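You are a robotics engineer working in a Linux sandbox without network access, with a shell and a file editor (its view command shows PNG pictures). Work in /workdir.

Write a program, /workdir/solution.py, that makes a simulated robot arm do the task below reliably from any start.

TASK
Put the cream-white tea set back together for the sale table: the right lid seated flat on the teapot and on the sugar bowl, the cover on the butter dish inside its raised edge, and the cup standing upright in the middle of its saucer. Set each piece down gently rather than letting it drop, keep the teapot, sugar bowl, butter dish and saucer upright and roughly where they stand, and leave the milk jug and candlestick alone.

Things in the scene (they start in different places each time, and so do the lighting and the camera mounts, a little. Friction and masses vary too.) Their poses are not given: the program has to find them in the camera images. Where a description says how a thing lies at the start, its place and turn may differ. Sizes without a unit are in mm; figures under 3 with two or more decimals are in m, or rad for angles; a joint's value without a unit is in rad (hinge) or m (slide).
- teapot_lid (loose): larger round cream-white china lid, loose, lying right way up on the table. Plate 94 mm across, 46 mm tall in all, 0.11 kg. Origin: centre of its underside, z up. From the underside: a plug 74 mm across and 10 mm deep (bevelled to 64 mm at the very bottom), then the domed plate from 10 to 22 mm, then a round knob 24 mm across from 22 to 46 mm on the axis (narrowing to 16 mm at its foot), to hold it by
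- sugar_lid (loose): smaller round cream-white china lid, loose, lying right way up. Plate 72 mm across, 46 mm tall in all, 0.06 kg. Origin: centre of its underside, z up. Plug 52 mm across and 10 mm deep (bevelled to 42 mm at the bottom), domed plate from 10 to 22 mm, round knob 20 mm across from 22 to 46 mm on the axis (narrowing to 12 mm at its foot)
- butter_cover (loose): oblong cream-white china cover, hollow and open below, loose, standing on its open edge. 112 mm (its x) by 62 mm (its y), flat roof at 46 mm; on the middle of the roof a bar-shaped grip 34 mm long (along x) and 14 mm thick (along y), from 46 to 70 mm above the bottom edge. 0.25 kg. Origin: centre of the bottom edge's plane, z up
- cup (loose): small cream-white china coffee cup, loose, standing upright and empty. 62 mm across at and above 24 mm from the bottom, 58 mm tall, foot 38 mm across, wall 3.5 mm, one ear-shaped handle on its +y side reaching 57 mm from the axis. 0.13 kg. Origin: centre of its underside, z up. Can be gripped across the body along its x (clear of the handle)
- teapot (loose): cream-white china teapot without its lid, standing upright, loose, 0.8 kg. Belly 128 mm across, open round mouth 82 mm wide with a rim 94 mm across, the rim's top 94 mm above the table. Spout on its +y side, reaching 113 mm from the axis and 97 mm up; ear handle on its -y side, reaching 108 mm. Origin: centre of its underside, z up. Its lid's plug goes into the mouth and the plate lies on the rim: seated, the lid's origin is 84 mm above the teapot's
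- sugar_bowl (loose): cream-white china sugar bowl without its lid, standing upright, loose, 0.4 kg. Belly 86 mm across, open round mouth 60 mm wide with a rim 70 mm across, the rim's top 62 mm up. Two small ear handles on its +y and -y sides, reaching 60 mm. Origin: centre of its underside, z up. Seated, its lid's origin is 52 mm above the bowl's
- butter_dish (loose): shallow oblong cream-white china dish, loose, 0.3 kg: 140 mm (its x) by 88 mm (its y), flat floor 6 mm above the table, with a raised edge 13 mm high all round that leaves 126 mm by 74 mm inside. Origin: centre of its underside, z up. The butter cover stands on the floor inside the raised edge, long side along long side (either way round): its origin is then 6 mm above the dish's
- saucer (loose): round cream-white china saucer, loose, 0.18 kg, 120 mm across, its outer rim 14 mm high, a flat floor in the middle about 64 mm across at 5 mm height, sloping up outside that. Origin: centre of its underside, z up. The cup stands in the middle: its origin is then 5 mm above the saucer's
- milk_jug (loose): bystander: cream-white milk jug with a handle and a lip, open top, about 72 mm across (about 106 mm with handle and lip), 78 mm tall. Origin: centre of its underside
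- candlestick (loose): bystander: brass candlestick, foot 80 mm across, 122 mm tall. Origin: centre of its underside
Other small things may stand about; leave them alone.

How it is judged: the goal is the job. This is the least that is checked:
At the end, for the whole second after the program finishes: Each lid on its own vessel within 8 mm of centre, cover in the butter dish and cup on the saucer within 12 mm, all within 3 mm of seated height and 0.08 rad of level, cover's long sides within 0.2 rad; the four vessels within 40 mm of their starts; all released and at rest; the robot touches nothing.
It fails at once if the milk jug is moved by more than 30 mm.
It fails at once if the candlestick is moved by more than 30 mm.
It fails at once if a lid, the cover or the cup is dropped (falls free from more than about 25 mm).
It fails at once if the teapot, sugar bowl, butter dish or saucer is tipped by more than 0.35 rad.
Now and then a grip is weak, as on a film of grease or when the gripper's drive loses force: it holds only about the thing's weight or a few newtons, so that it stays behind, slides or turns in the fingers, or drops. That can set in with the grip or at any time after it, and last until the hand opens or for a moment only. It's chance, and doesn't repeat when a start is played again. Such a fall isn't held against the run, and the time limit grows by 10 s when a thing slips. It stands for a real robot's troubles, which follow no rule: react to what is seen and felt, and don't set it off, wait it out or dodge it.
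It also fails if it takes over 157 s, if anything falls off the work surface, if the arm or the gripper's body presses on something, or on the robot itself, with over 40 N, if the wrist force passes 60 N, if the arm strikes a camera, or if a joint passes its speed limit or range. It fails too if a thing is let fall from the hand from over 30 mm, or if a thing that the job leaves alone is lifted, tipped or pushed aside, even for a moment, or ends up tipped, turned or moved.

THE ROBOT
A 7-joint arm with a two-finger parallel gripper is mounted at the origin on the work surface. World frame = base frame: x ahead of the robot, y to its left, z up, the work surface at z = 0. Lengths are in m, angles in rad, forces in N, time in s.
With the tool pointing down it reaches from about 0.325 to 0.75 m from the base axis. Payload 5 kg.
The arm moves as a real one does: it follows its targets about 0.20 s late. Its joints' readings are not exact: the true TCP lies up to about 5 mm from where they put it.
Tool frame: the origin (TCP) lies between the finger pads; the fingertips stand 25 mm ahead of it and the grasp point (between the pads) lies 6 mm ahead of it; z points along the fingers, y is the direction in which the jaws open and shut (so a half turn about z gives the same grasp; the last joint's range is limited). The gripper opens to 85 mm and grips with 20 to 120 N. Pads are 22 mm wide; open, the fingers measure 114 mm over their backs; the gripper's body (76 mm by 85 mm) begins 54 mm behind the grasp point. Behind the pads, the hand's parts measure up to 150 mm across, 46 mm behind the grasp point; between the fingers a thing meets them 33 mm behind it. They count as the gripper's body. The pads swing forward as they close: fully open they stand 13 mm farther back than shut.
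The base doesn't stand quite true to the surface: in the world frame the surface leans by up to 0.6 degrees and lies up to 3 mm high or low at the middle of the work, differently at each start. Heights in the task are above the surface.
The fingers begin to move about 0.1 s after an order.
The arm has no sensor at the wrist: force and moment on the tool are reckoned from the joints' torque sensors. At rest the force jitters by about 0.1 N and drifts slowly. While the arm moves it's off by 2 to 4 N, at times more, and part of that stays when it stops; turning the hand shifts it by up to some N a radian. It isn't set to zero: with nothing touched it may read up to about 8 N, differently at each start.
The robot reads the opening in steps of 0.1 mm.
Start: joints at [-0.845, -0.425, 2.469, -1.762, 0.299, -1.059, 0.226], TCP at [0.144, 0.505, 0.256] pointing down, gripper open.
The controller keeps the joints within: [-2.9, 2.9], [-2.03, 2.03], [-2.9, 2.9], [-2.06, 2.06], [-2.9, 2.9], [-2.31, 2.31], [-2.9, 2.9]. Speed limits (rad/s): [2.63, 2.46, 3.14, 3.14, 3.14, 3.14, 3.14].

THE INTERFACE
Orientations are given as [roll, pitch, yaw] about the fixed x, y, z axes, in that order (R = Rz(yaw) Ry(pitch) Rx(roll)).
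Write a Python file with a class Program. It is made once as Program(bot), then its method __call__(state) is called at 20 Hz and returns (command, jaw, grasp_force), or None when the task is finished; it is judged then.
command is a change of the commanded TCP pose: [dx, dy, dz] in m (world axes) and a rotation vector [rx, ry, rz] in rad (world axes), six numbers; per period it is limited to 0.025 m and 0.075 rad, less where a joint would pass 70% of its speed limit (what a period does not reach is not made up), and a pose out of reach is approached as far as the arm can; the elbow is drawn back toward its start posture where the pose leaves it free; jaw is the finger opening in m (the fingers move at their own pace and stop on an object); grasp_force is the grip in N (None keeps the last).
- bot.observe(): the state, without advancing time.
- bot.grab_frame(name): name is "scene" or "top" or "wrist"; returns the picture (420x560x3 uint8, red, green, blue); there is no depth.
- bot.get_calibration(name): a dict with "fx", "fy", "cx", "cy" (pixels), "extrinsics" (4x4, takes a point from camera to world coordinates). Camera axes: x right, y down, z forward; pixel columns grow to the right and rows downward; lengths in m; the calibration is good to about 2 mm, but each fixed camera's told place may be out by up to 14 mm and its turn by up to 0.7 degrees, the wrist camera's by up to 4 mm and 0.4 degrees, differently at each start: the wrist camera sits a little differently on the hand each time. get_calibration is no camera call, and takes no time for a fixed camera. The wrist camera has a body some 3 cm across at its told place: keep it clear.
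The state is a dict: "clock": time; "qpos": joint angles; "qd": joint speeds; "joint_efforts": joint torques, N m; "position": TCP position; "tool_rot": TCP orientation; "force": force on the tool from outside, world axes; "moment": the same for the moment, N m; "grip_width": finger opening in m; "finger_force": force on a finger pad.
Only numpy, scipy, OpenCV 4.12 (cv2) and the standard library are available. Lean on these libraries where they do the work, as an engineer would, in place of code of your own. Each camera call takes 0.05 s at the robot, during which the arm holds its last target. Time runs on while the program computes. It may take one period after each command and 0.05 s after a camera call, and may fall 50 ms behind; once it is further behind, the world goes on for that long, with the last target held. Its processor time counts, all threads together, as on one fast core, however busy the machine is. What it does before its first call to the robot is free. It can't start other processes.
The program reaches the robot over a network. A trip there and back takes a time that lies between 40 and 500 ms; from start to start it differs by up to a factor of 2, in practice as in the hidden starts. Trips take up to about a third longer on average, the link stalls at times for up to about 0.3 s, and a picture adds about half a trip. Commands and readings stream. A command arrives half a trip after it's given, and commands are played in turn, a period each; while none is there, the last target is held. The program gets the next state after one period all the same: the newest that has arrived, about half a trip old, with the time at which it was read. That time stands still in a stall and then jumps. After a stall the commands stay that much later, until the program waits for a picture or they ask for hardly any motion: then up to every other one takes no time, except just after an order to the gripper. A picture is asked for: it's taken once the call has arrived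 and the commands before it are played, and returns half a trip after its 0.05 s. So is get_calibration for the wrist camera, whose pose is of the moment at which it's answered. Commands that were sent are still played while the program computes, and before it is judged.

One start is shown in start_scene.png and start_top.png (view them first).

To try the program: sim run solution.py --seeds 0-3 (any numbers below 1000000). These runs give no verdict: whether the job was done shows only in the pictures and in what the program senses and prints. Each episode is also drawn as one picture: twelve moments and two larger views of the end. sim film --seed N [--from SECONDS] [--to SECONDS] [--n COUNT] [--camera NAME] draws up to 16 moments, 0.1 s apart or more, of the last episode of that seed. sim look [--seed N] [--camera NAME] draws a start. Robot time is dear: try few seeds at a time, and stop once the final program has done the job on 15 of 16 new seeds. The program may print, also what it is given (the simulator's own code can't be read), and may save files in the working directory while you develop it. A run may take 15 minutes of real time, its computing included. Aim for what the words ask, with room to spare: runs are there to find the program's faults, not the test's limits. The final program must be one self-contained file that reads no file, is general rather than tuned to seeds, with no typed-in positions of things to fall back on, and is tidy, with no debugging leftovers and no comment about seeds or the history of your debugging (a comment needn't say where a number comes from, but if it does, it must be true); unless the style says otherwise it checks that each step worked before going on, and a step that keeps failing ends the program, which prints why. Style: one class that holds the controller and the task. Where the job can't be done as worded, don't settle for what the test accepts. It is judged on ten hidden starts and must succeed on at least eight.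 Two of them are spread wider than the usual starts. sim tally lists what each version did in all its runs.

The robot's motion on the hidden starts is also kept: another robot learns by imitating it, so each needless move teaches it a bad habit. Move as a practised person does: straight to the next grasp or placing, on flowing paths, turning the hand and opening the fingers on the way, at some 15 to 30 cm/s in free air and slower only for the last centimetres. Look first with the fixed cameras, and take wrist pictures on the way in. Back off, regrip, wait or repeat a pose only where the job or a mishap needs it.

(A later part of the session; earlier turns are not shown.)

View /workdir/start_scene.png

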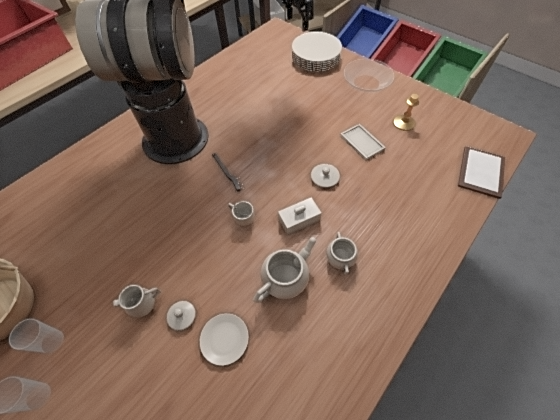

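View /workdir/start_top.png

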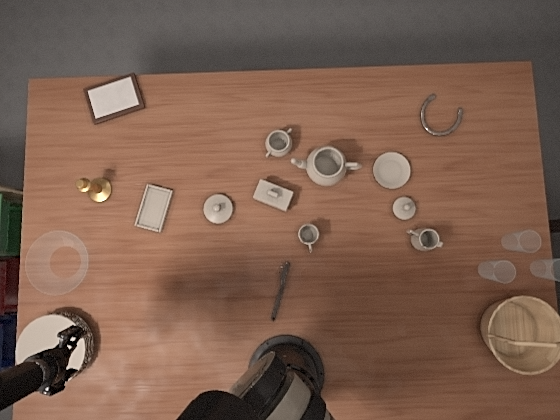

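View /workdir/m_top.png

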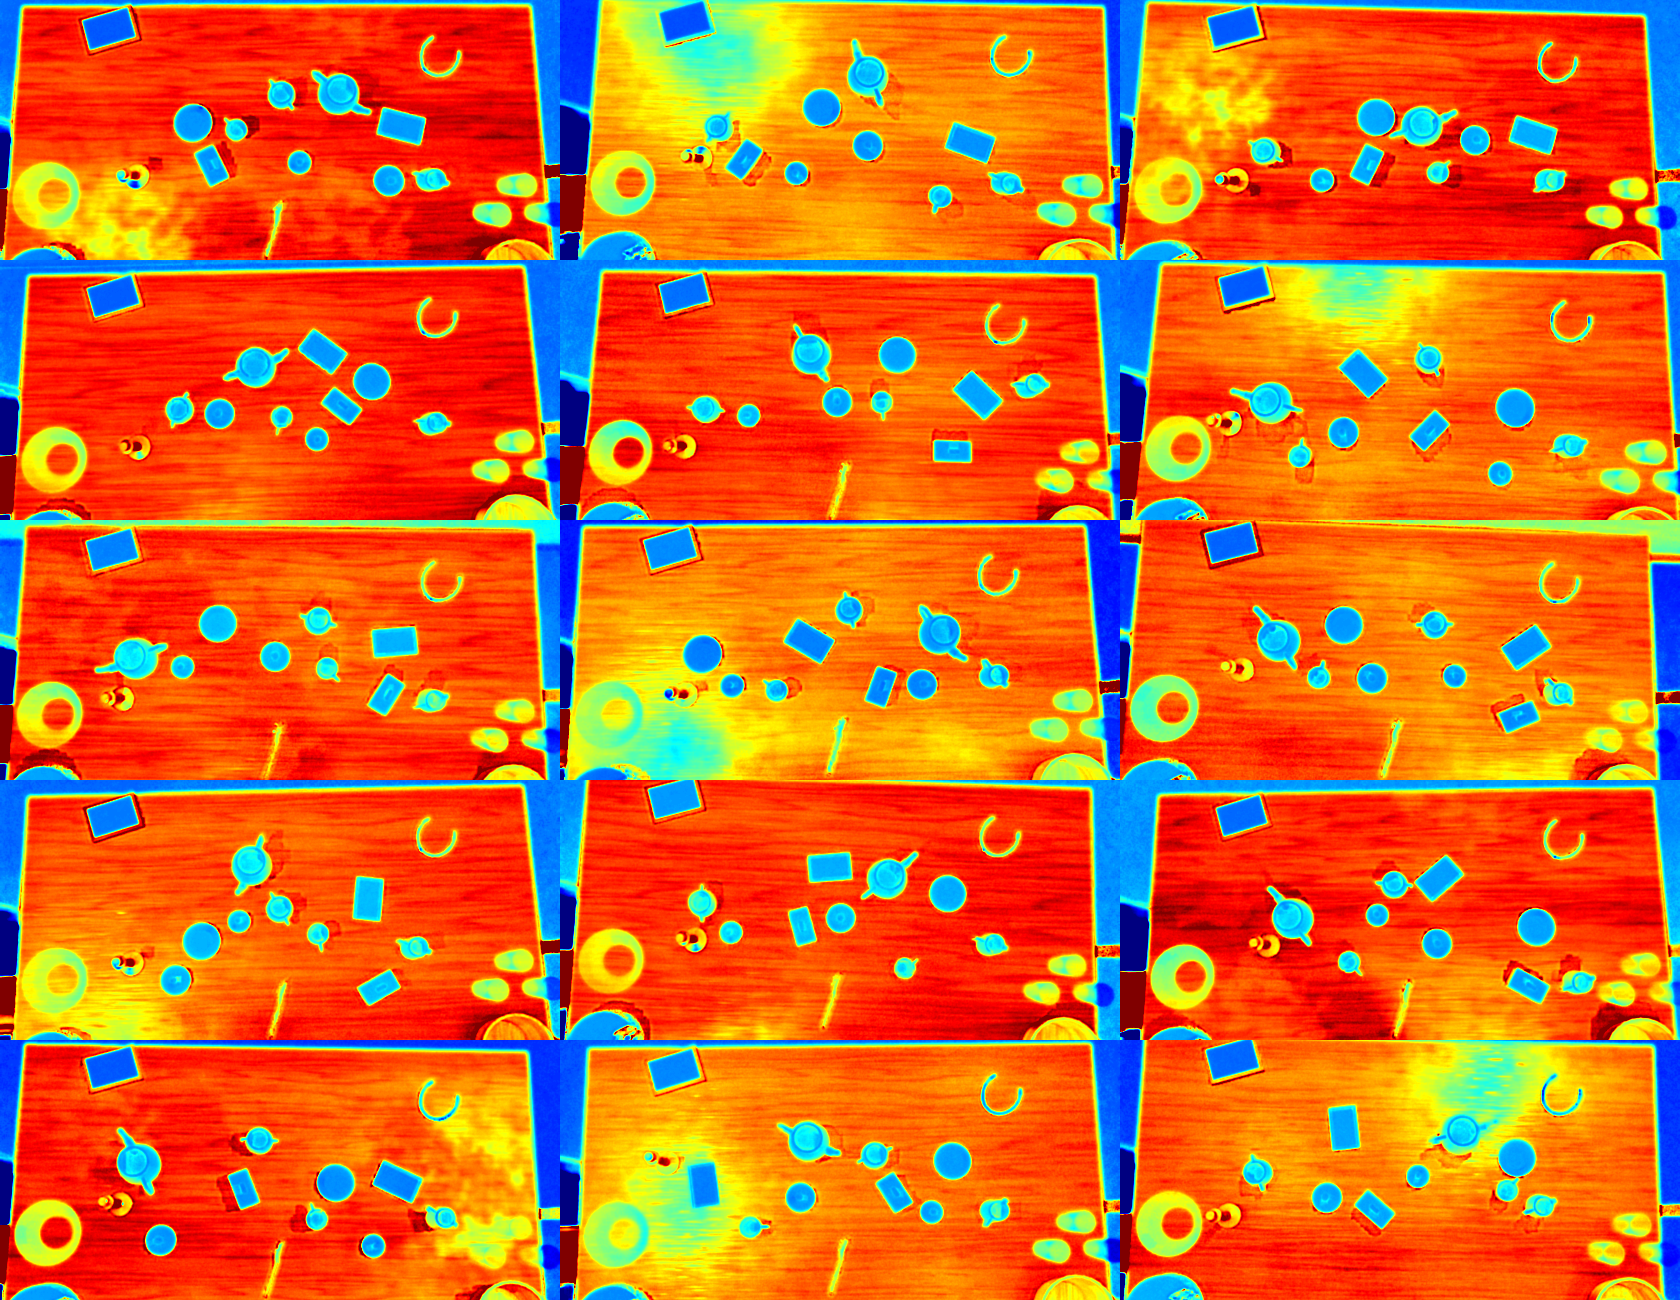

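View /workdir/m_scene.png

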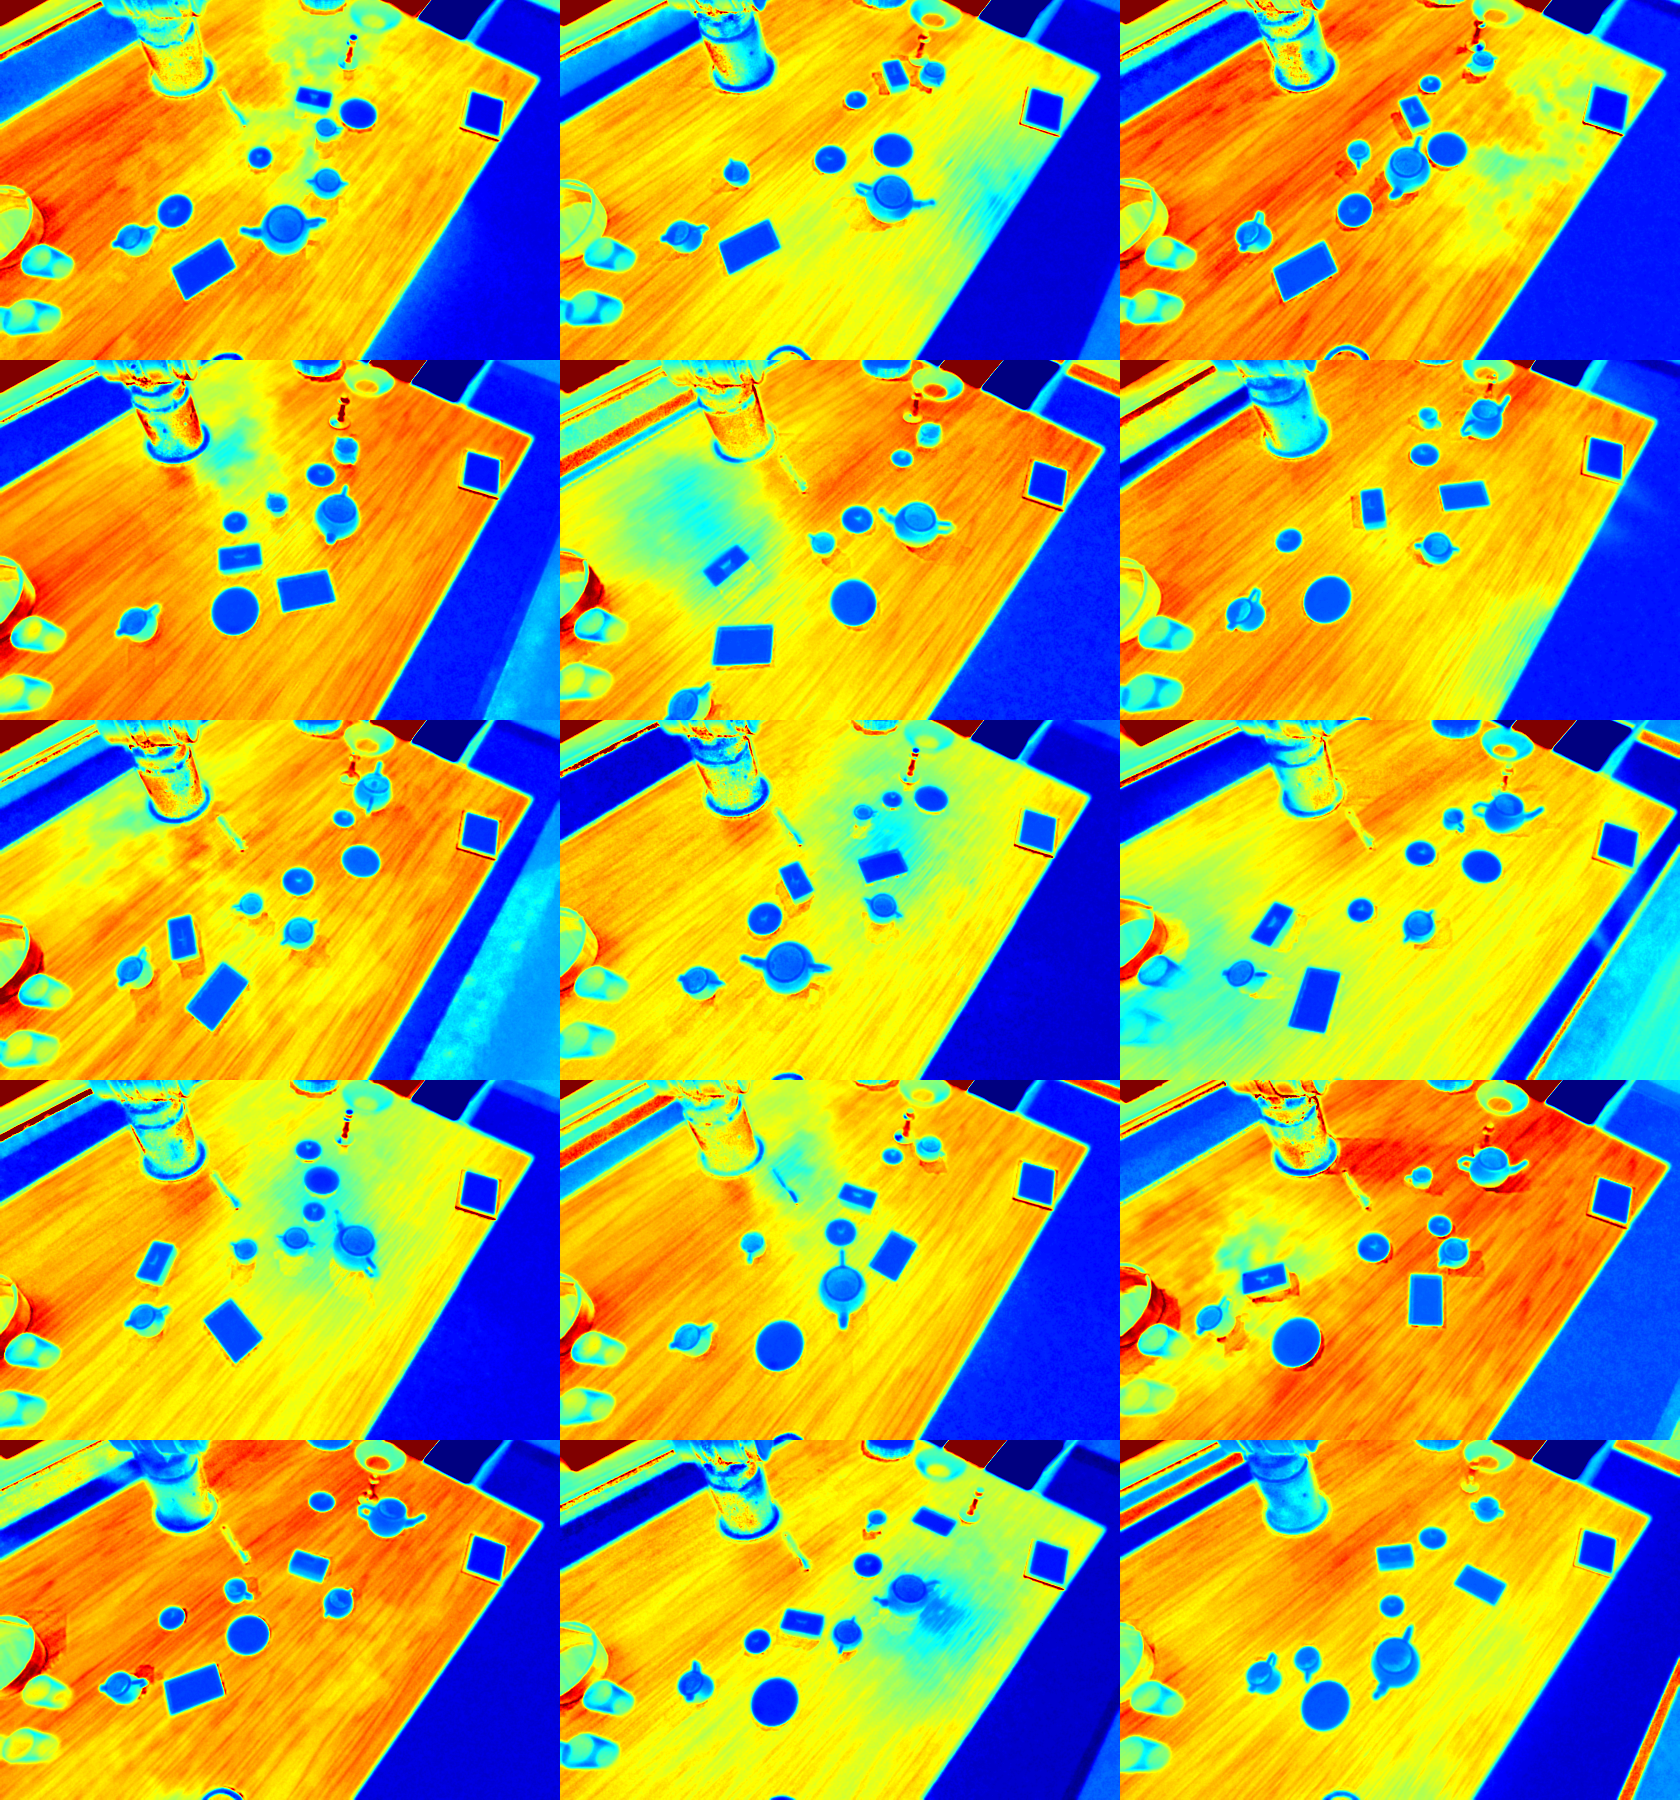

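```bash
cd /workdir; cat > probe1.py <<'E'
import numpy as np, pickle, time, cv2
from scipy.spatial.transform import Rotation as R
class Program:
    def __init__(s,bot):
        s.bot=bot; s.g=s.run(); s.log=[]; s.pics=[]
    def __call__(s,st):
        s.st=st
        r=next(s.g,None)
        s.log.append((st,s.p.copy(),s.yaw))
        return r
    def move(s,p,yaw,jaw=0.085):
        p0,y0=s.p.copy(),s.yaw
        n=int(max(np.linalg.norm(p-p0)/0.2,abs(yaw-y0)/0.8,0.6)*20)+1
        for i in range(1,n+1):
            u=i/n;u=u*u*(3-2*u)
            q=p0+(p-p0)*u;y=y0+(yaw-y0)*u
            c=np.r_[q-s.p,0,0,y-s.yaw];s.p=q;s.yaw=y
            yield c,jaw,20
    def pic(s,tag):
        t0=s.st['clock'];im=s.bot.grab_frame('wrist');st=s.bot.observe()
        s.pics.append(dict(tag=tag,im=im,t0=t0,st=st,k=len(s.log)))
    def run(s):
        b=s.bot;s.p=s.st['position'].copy();s.yaw=s.st['tool_rot'][2]
        d={'st':s.st}
        for n in ('top','scene','wrist'):
            d[n]=b.grab_frame(n); d[n+'_cal']=b.get_calibration(n)
        f=cv2.GaussianBlur(d['top'].astype(np.float32),(0,0),0.7)
        f=(f[...,0]-f[...,1])/(f[...,0]+f[...,1]+10)
        m=cv2.morphologyEx((f<0.07).astype(np.uint8),cv2.MORPH_OPEN,np.ones((7,7),np.uint8))
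        n,l,stt,cen=cv2.connectedComponentsWithStats(m)
        c=d['top_cal'];E=c['extrinsics'];P=[]
        for i in range(1,n):
            r=E[:3,:3]@[(cen[i,0]-c['cx'])/c['fx'],(cen[i,1]-c['cy'])/c['fy'],1]
            p=E[:3,3]+r*(0.03-E[2,3])/r[2]
            if 0.33<np.hypot(*p[:2])<0.78 and p[0]>0.2 and 200<stt[i,4]<3000:P.append(p)
        P.sort(key=lambda p:-np.arctan2(p[1],p[0]))
        for i,p in enumerate(P):
            jaw=[0.085,0.045,0.02][i%3]
            yield from s.move(np.r_[p[:2],0.17],np.arctan2(p[1],p[0])+[0,0.8,0,-0.8][i%4],jaw)
            s.pic('mov')
            for k in range(8): yield np.zeros(6),jaw,20
            s.pic('rest')
        d['log']=s.log;d['pics']=s.pics
        pickle.dump(d,open('data/p1_%d.pkl'%int(time.time()*1000),'wb'))
E
sim run probe1.py --seeds 0-1; python3 -c "
import pickle,glob,numpy as np,cv2
D=[pickle.load(open(f,'rb')) for f in sorted(glob.glob('data/p1*'))]
for j,d in enumerate(D):
  I=[p['im'][...,::-1] for p in d['pics'] if p['tag']=='rest'];I+=[I[0]*0]*9
  cv2.imwrite('m%d.png'%j,np.vstack([np.hstack(I[i*3:i*3+3]) for i in range(3)]))
"
```

View /workdir/m0.png

View /workdir/m1.png

```text
seed 0: ran (20.81 s)
  peaks (forces smoothed over 0.04 s; joint_speed as a share of its limit): {'wrist_N': 2.69, 'joint_speed': 0.55}
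seed 1: ran (21.83 s)
  peaks (forces smoothed over 0.04 s; joint_speed as a share of its limit): {'wrist_N': 1.83, 'joint_speed': 0.47}
seed 0 drawn, picture: /workdir/pics/film_19_0.png
seed 1 drawn, picture: /workdir/pics/film_19_1.png
2 run
```

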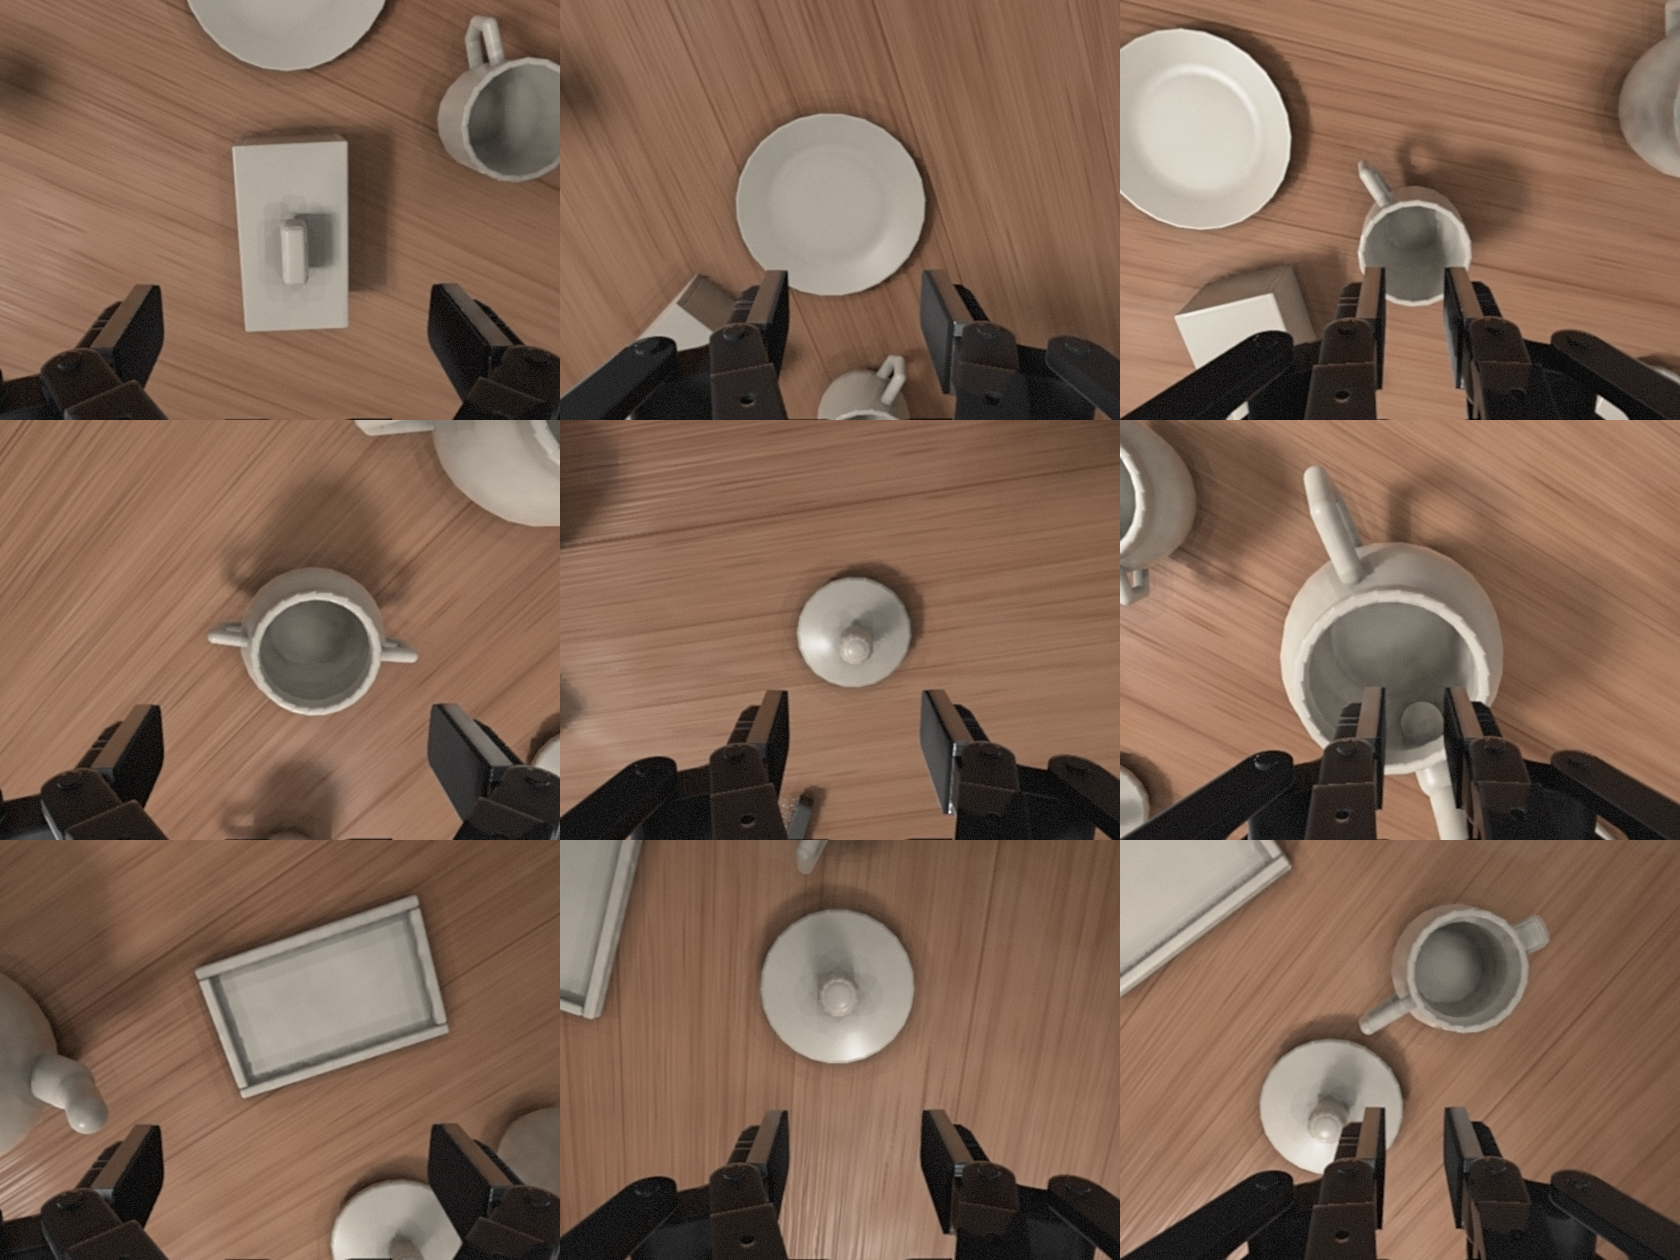

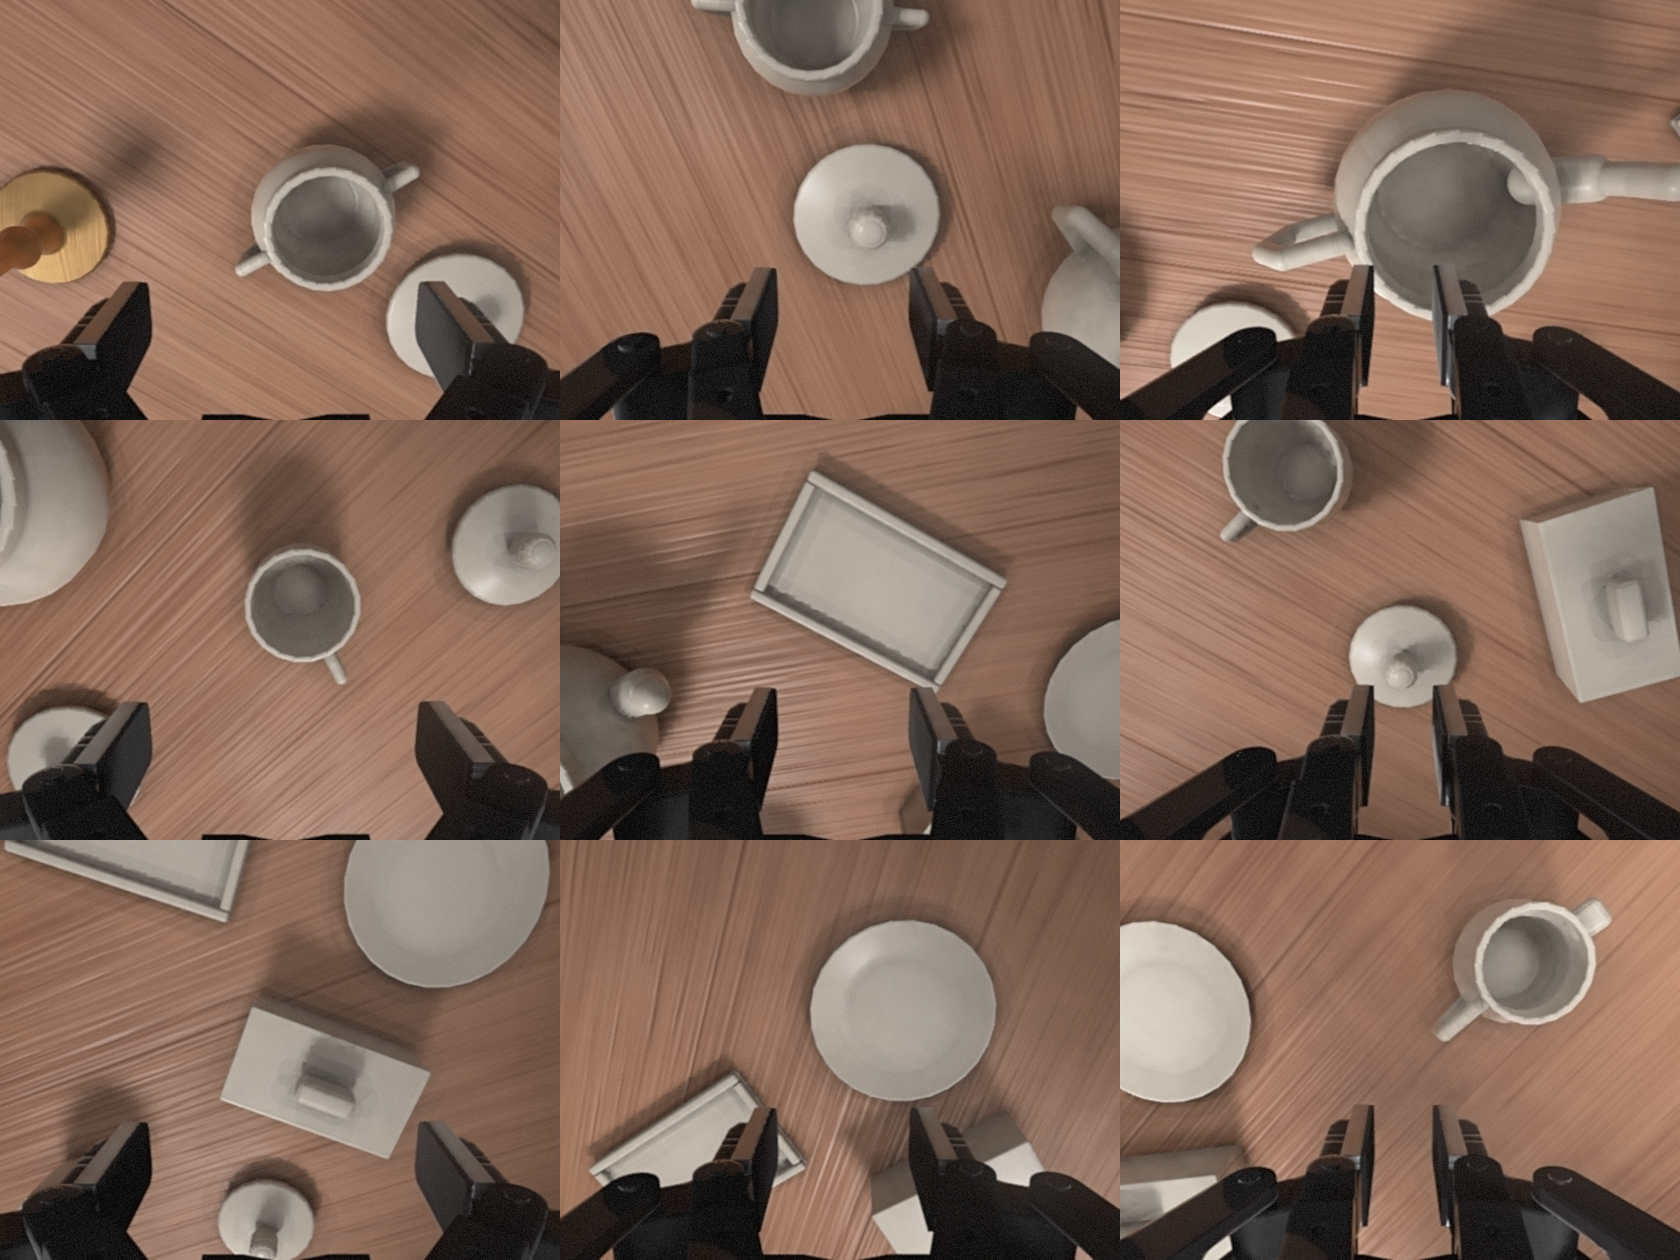

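```bash
cd /workdir; python3 -c "import matplotlib; print(matplotlib.__version__)"; cat > v2.py <<'E'
import pickle,glob,numpy as np,cv2
np.set_printoptions(precision=4,suppress=True,linewidth=170)
D=[pickle.load(open(f,'rb')) for f in sorted(glob.glob('data/p1*'))]
for d in D:
    L=d['log']
    for p in d['pics']:
        k=p['k'];print(p['tag'],p['t0'],p['st']['clock'],L[k][0]['clock'],L[k+1][0]['clock'] if k+1<len(L) else 0,(p['st']['position']-L[k-1][1])*1000,p['st']['force'],p['st']['qpos'],round(L[k-1][2],2),p['st']['tool_rot'])
L=D[0]['log']
for s,p,y in L[:110]: print(s['clock'],p,s['position'],round(y,3),s['tool_rot'],s['force'].round(1),s['grip_width'],s['finger_force'])
E
python3 v2.py
```

View /workdir/pics/film_19_0.png

```text
mov 2.9 3.1083 2.9 3.1583 [-2.4927  0.4769  1.343 ] [ 6.3142  2.9409 -7.5327] [-1.6931 -0.5659  2.45   -1.9266  0.4835 -0.8209  0.0676] 0.42 [ 3.1398 -0.0006  0.427 ]
rest 3.5083 3.7083 3.5083 3.7583 [-0.1254  0.5526  0.2292] [ 4.5833  2.1142 -7.2364] [-1.704  -0.5727  2.455  -1.9179  0.4877 -0.8229  0.0645] 0.42 [-3.1415 -0.0001  0.4234]
mov 4.7083 4.8917 4.7083 4.95 [-7.3489 -5.6816 -3.0513] [ 2.1581  4.4022 -7.1643] [-2.0808 -0.7988  2.7559 -1.3465  0.3144 -1.0609 -0.5411] 1.22 [-3.1396  0.0041  1.167 ]
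rest 5.2917 5.4917 5.2917 5.5333 [0.0146 0.6638 1.0305] [ 1.7957  2.7949 -6.5894] [-2.0868 -0.8118  2.7541 -1.3075  0.3161 -1.0807 -0.5927] 1.22 [ 3.1411 -0.0013  1.2211]
mov 6.7333 6.925 6.7333 6.975 [0.9145 5.9707 0.651 ] [ 4.6175  3.196  -5.9622] [-2.0678 -0.7571  2.4984 -1.5817  0.5181 -0.9794  0.0015] 0.22 [ 3.1407 -0.      0.2655]
rest 7.3333 7.5333 7.3333 7.5833 [0.0206 0.4131 0.2388] [ 5.5215  2.6981 -7.0009] [-2.0795 -0.7464  2.5121 -1.5916  0.506  -0.9714  0.045 ] 0.22 [-3.141  -0.0001  0.2231]
mov 8.875 9.075 8.875 9.1167 [-3.4705  0.1679 -2.3327] [ 2.815  -3.2612 -6.8508] [-2.46   -0.9975  2.4457 -1.1596  0.6158 -1.1897  0.7886] -0.82 [ 3.1373 -0.0008 -0.7921]
rest 9.45 9.7 9.45 9.7583 [0.2388 0.996  0.7177] [ 3.6644 -3.55   -6.7565] [-2.4775 -0.9824  2.4865 -1.1444  0.5785 -1.1902  0.8413] -0.82 [-3.1404  0.0005 -0.818 ]
mov 10.8583 11.05 10.8583 11.1 [9.6967 4.6324 2.7911] [ 5.7074 -0.1042 -7.1878] [-2.2682 -0.4402  2.5728 -2.023   0.3483 -0.7638  0.2671] -0.14 [-3.1319 -0.0033 -0.1729]
rest 11.4583 11.6417 11.4583 11.6917 [ 0.0228 -0.3455 -0.1535] [ 4.0314  0.468  -7.2268] [-2.2454 -0.4372  2.5486 -2.0548  0.3532 -0.7498  0.2274] -0.14 [ 3.1403  0.0005 -0.1433]
mov 12.9417 13.125 12.9417 13.175 [-8.9293  1.1635 -5.4884] [ 4.3575  2.6852 -5.9312] [-2.8628 -0.9479  2.7707 -1.0487  0.3194 -1.204  -0.5566] 0.52 [-3.1397  0.0072  0.4918]
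rest 13.525 13.7167 13.525 13.7667 [0.4072 0.5882 1.5481] [ 3.3588  2.6518 -6.8778] [-2.8658 -0.9631  2.7524 -1.003   0.3378 -1.2288 -0.593 ] 0.52 [ 3.1412 -0.0023  0.522 ]
mov 15.1167 15.3167 15.1167 15.35 [-8.479  33.2268  0.5861] [ 5.4899 -1.8264 -6.449 ] [-2.8984 -1.2024  1.9982 -1.1985  1.0476 -1.3145 -0.2651] -0.59 [ 3.1236 -0.0211 -0.5458]
rest 15.7167 15.9083 15.7167 15.9583 [-12.5508  30.8425  -0.9723] [ 5.0295 -1.1864 -7.3858] [-2.8984 -1.1962  2.0071 -1.2123  1.0384 -1.3027 -0.2398] -0.59 [ 3.1219 -0.0217 -0.5772]
mov 17.05 17.275 17.05 17.3333 [-5.9803 28.4773 -0.979 ] [ 3.2454 -4.5409 -7.2354] [-2.6968 -1.0237  1.9316 -1.8193  1.0517 -1.1234  0.2972] -1.5 [ 3.1236 -0.0198 -1.4477]
rest 17.6833 17.875 17.6833 17.9167 [-12.8347  30.5071  -1.2054] [ 0.8931 -4.2049 -8.5979] [-2.6876 -0.9867  1.9575 -1.846   1.0199 -1.0883  0.3521] -1.5 [ 3.1224 -0.0205 -1.4858]
mov 18.675 18.875 18.675 18.9167 [-18.2316  69.6171  -1.0383] [ 4.6741 -2.7605 -7.0322] [-2.8981 -1.0272  2.0059 -1.6796  0.9797 -1.0964 -0.2536] -0.86 [ 3.093  -0.0352 -0.9183]
Traceback (most recent call last):
  File "<string>", line 1, in <module>
    import matplotlib; print(matplotlib.__version__)
    ^^^^^^^^^^^^^^^^^
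ModuleNotFoundError: No module named 'matplotlib'
Traceback (most recent call last):
  File "/workdir/v2.py", line 7, in <module>
    k=p['k'];print(p['tag'],p['t0'],p['st']['clock'],L[k][0]['clock'],L[k+1][0]['clock'] if k+1<len(L) else 0,(p['st']['position']-L[k-1][1])*1000,p['st']['force'],p['st']['qpos'],round(L[k-1][2],2),p['st']['tool_rot'])
                                                     ~^^^
IndexError: list index out of range
```

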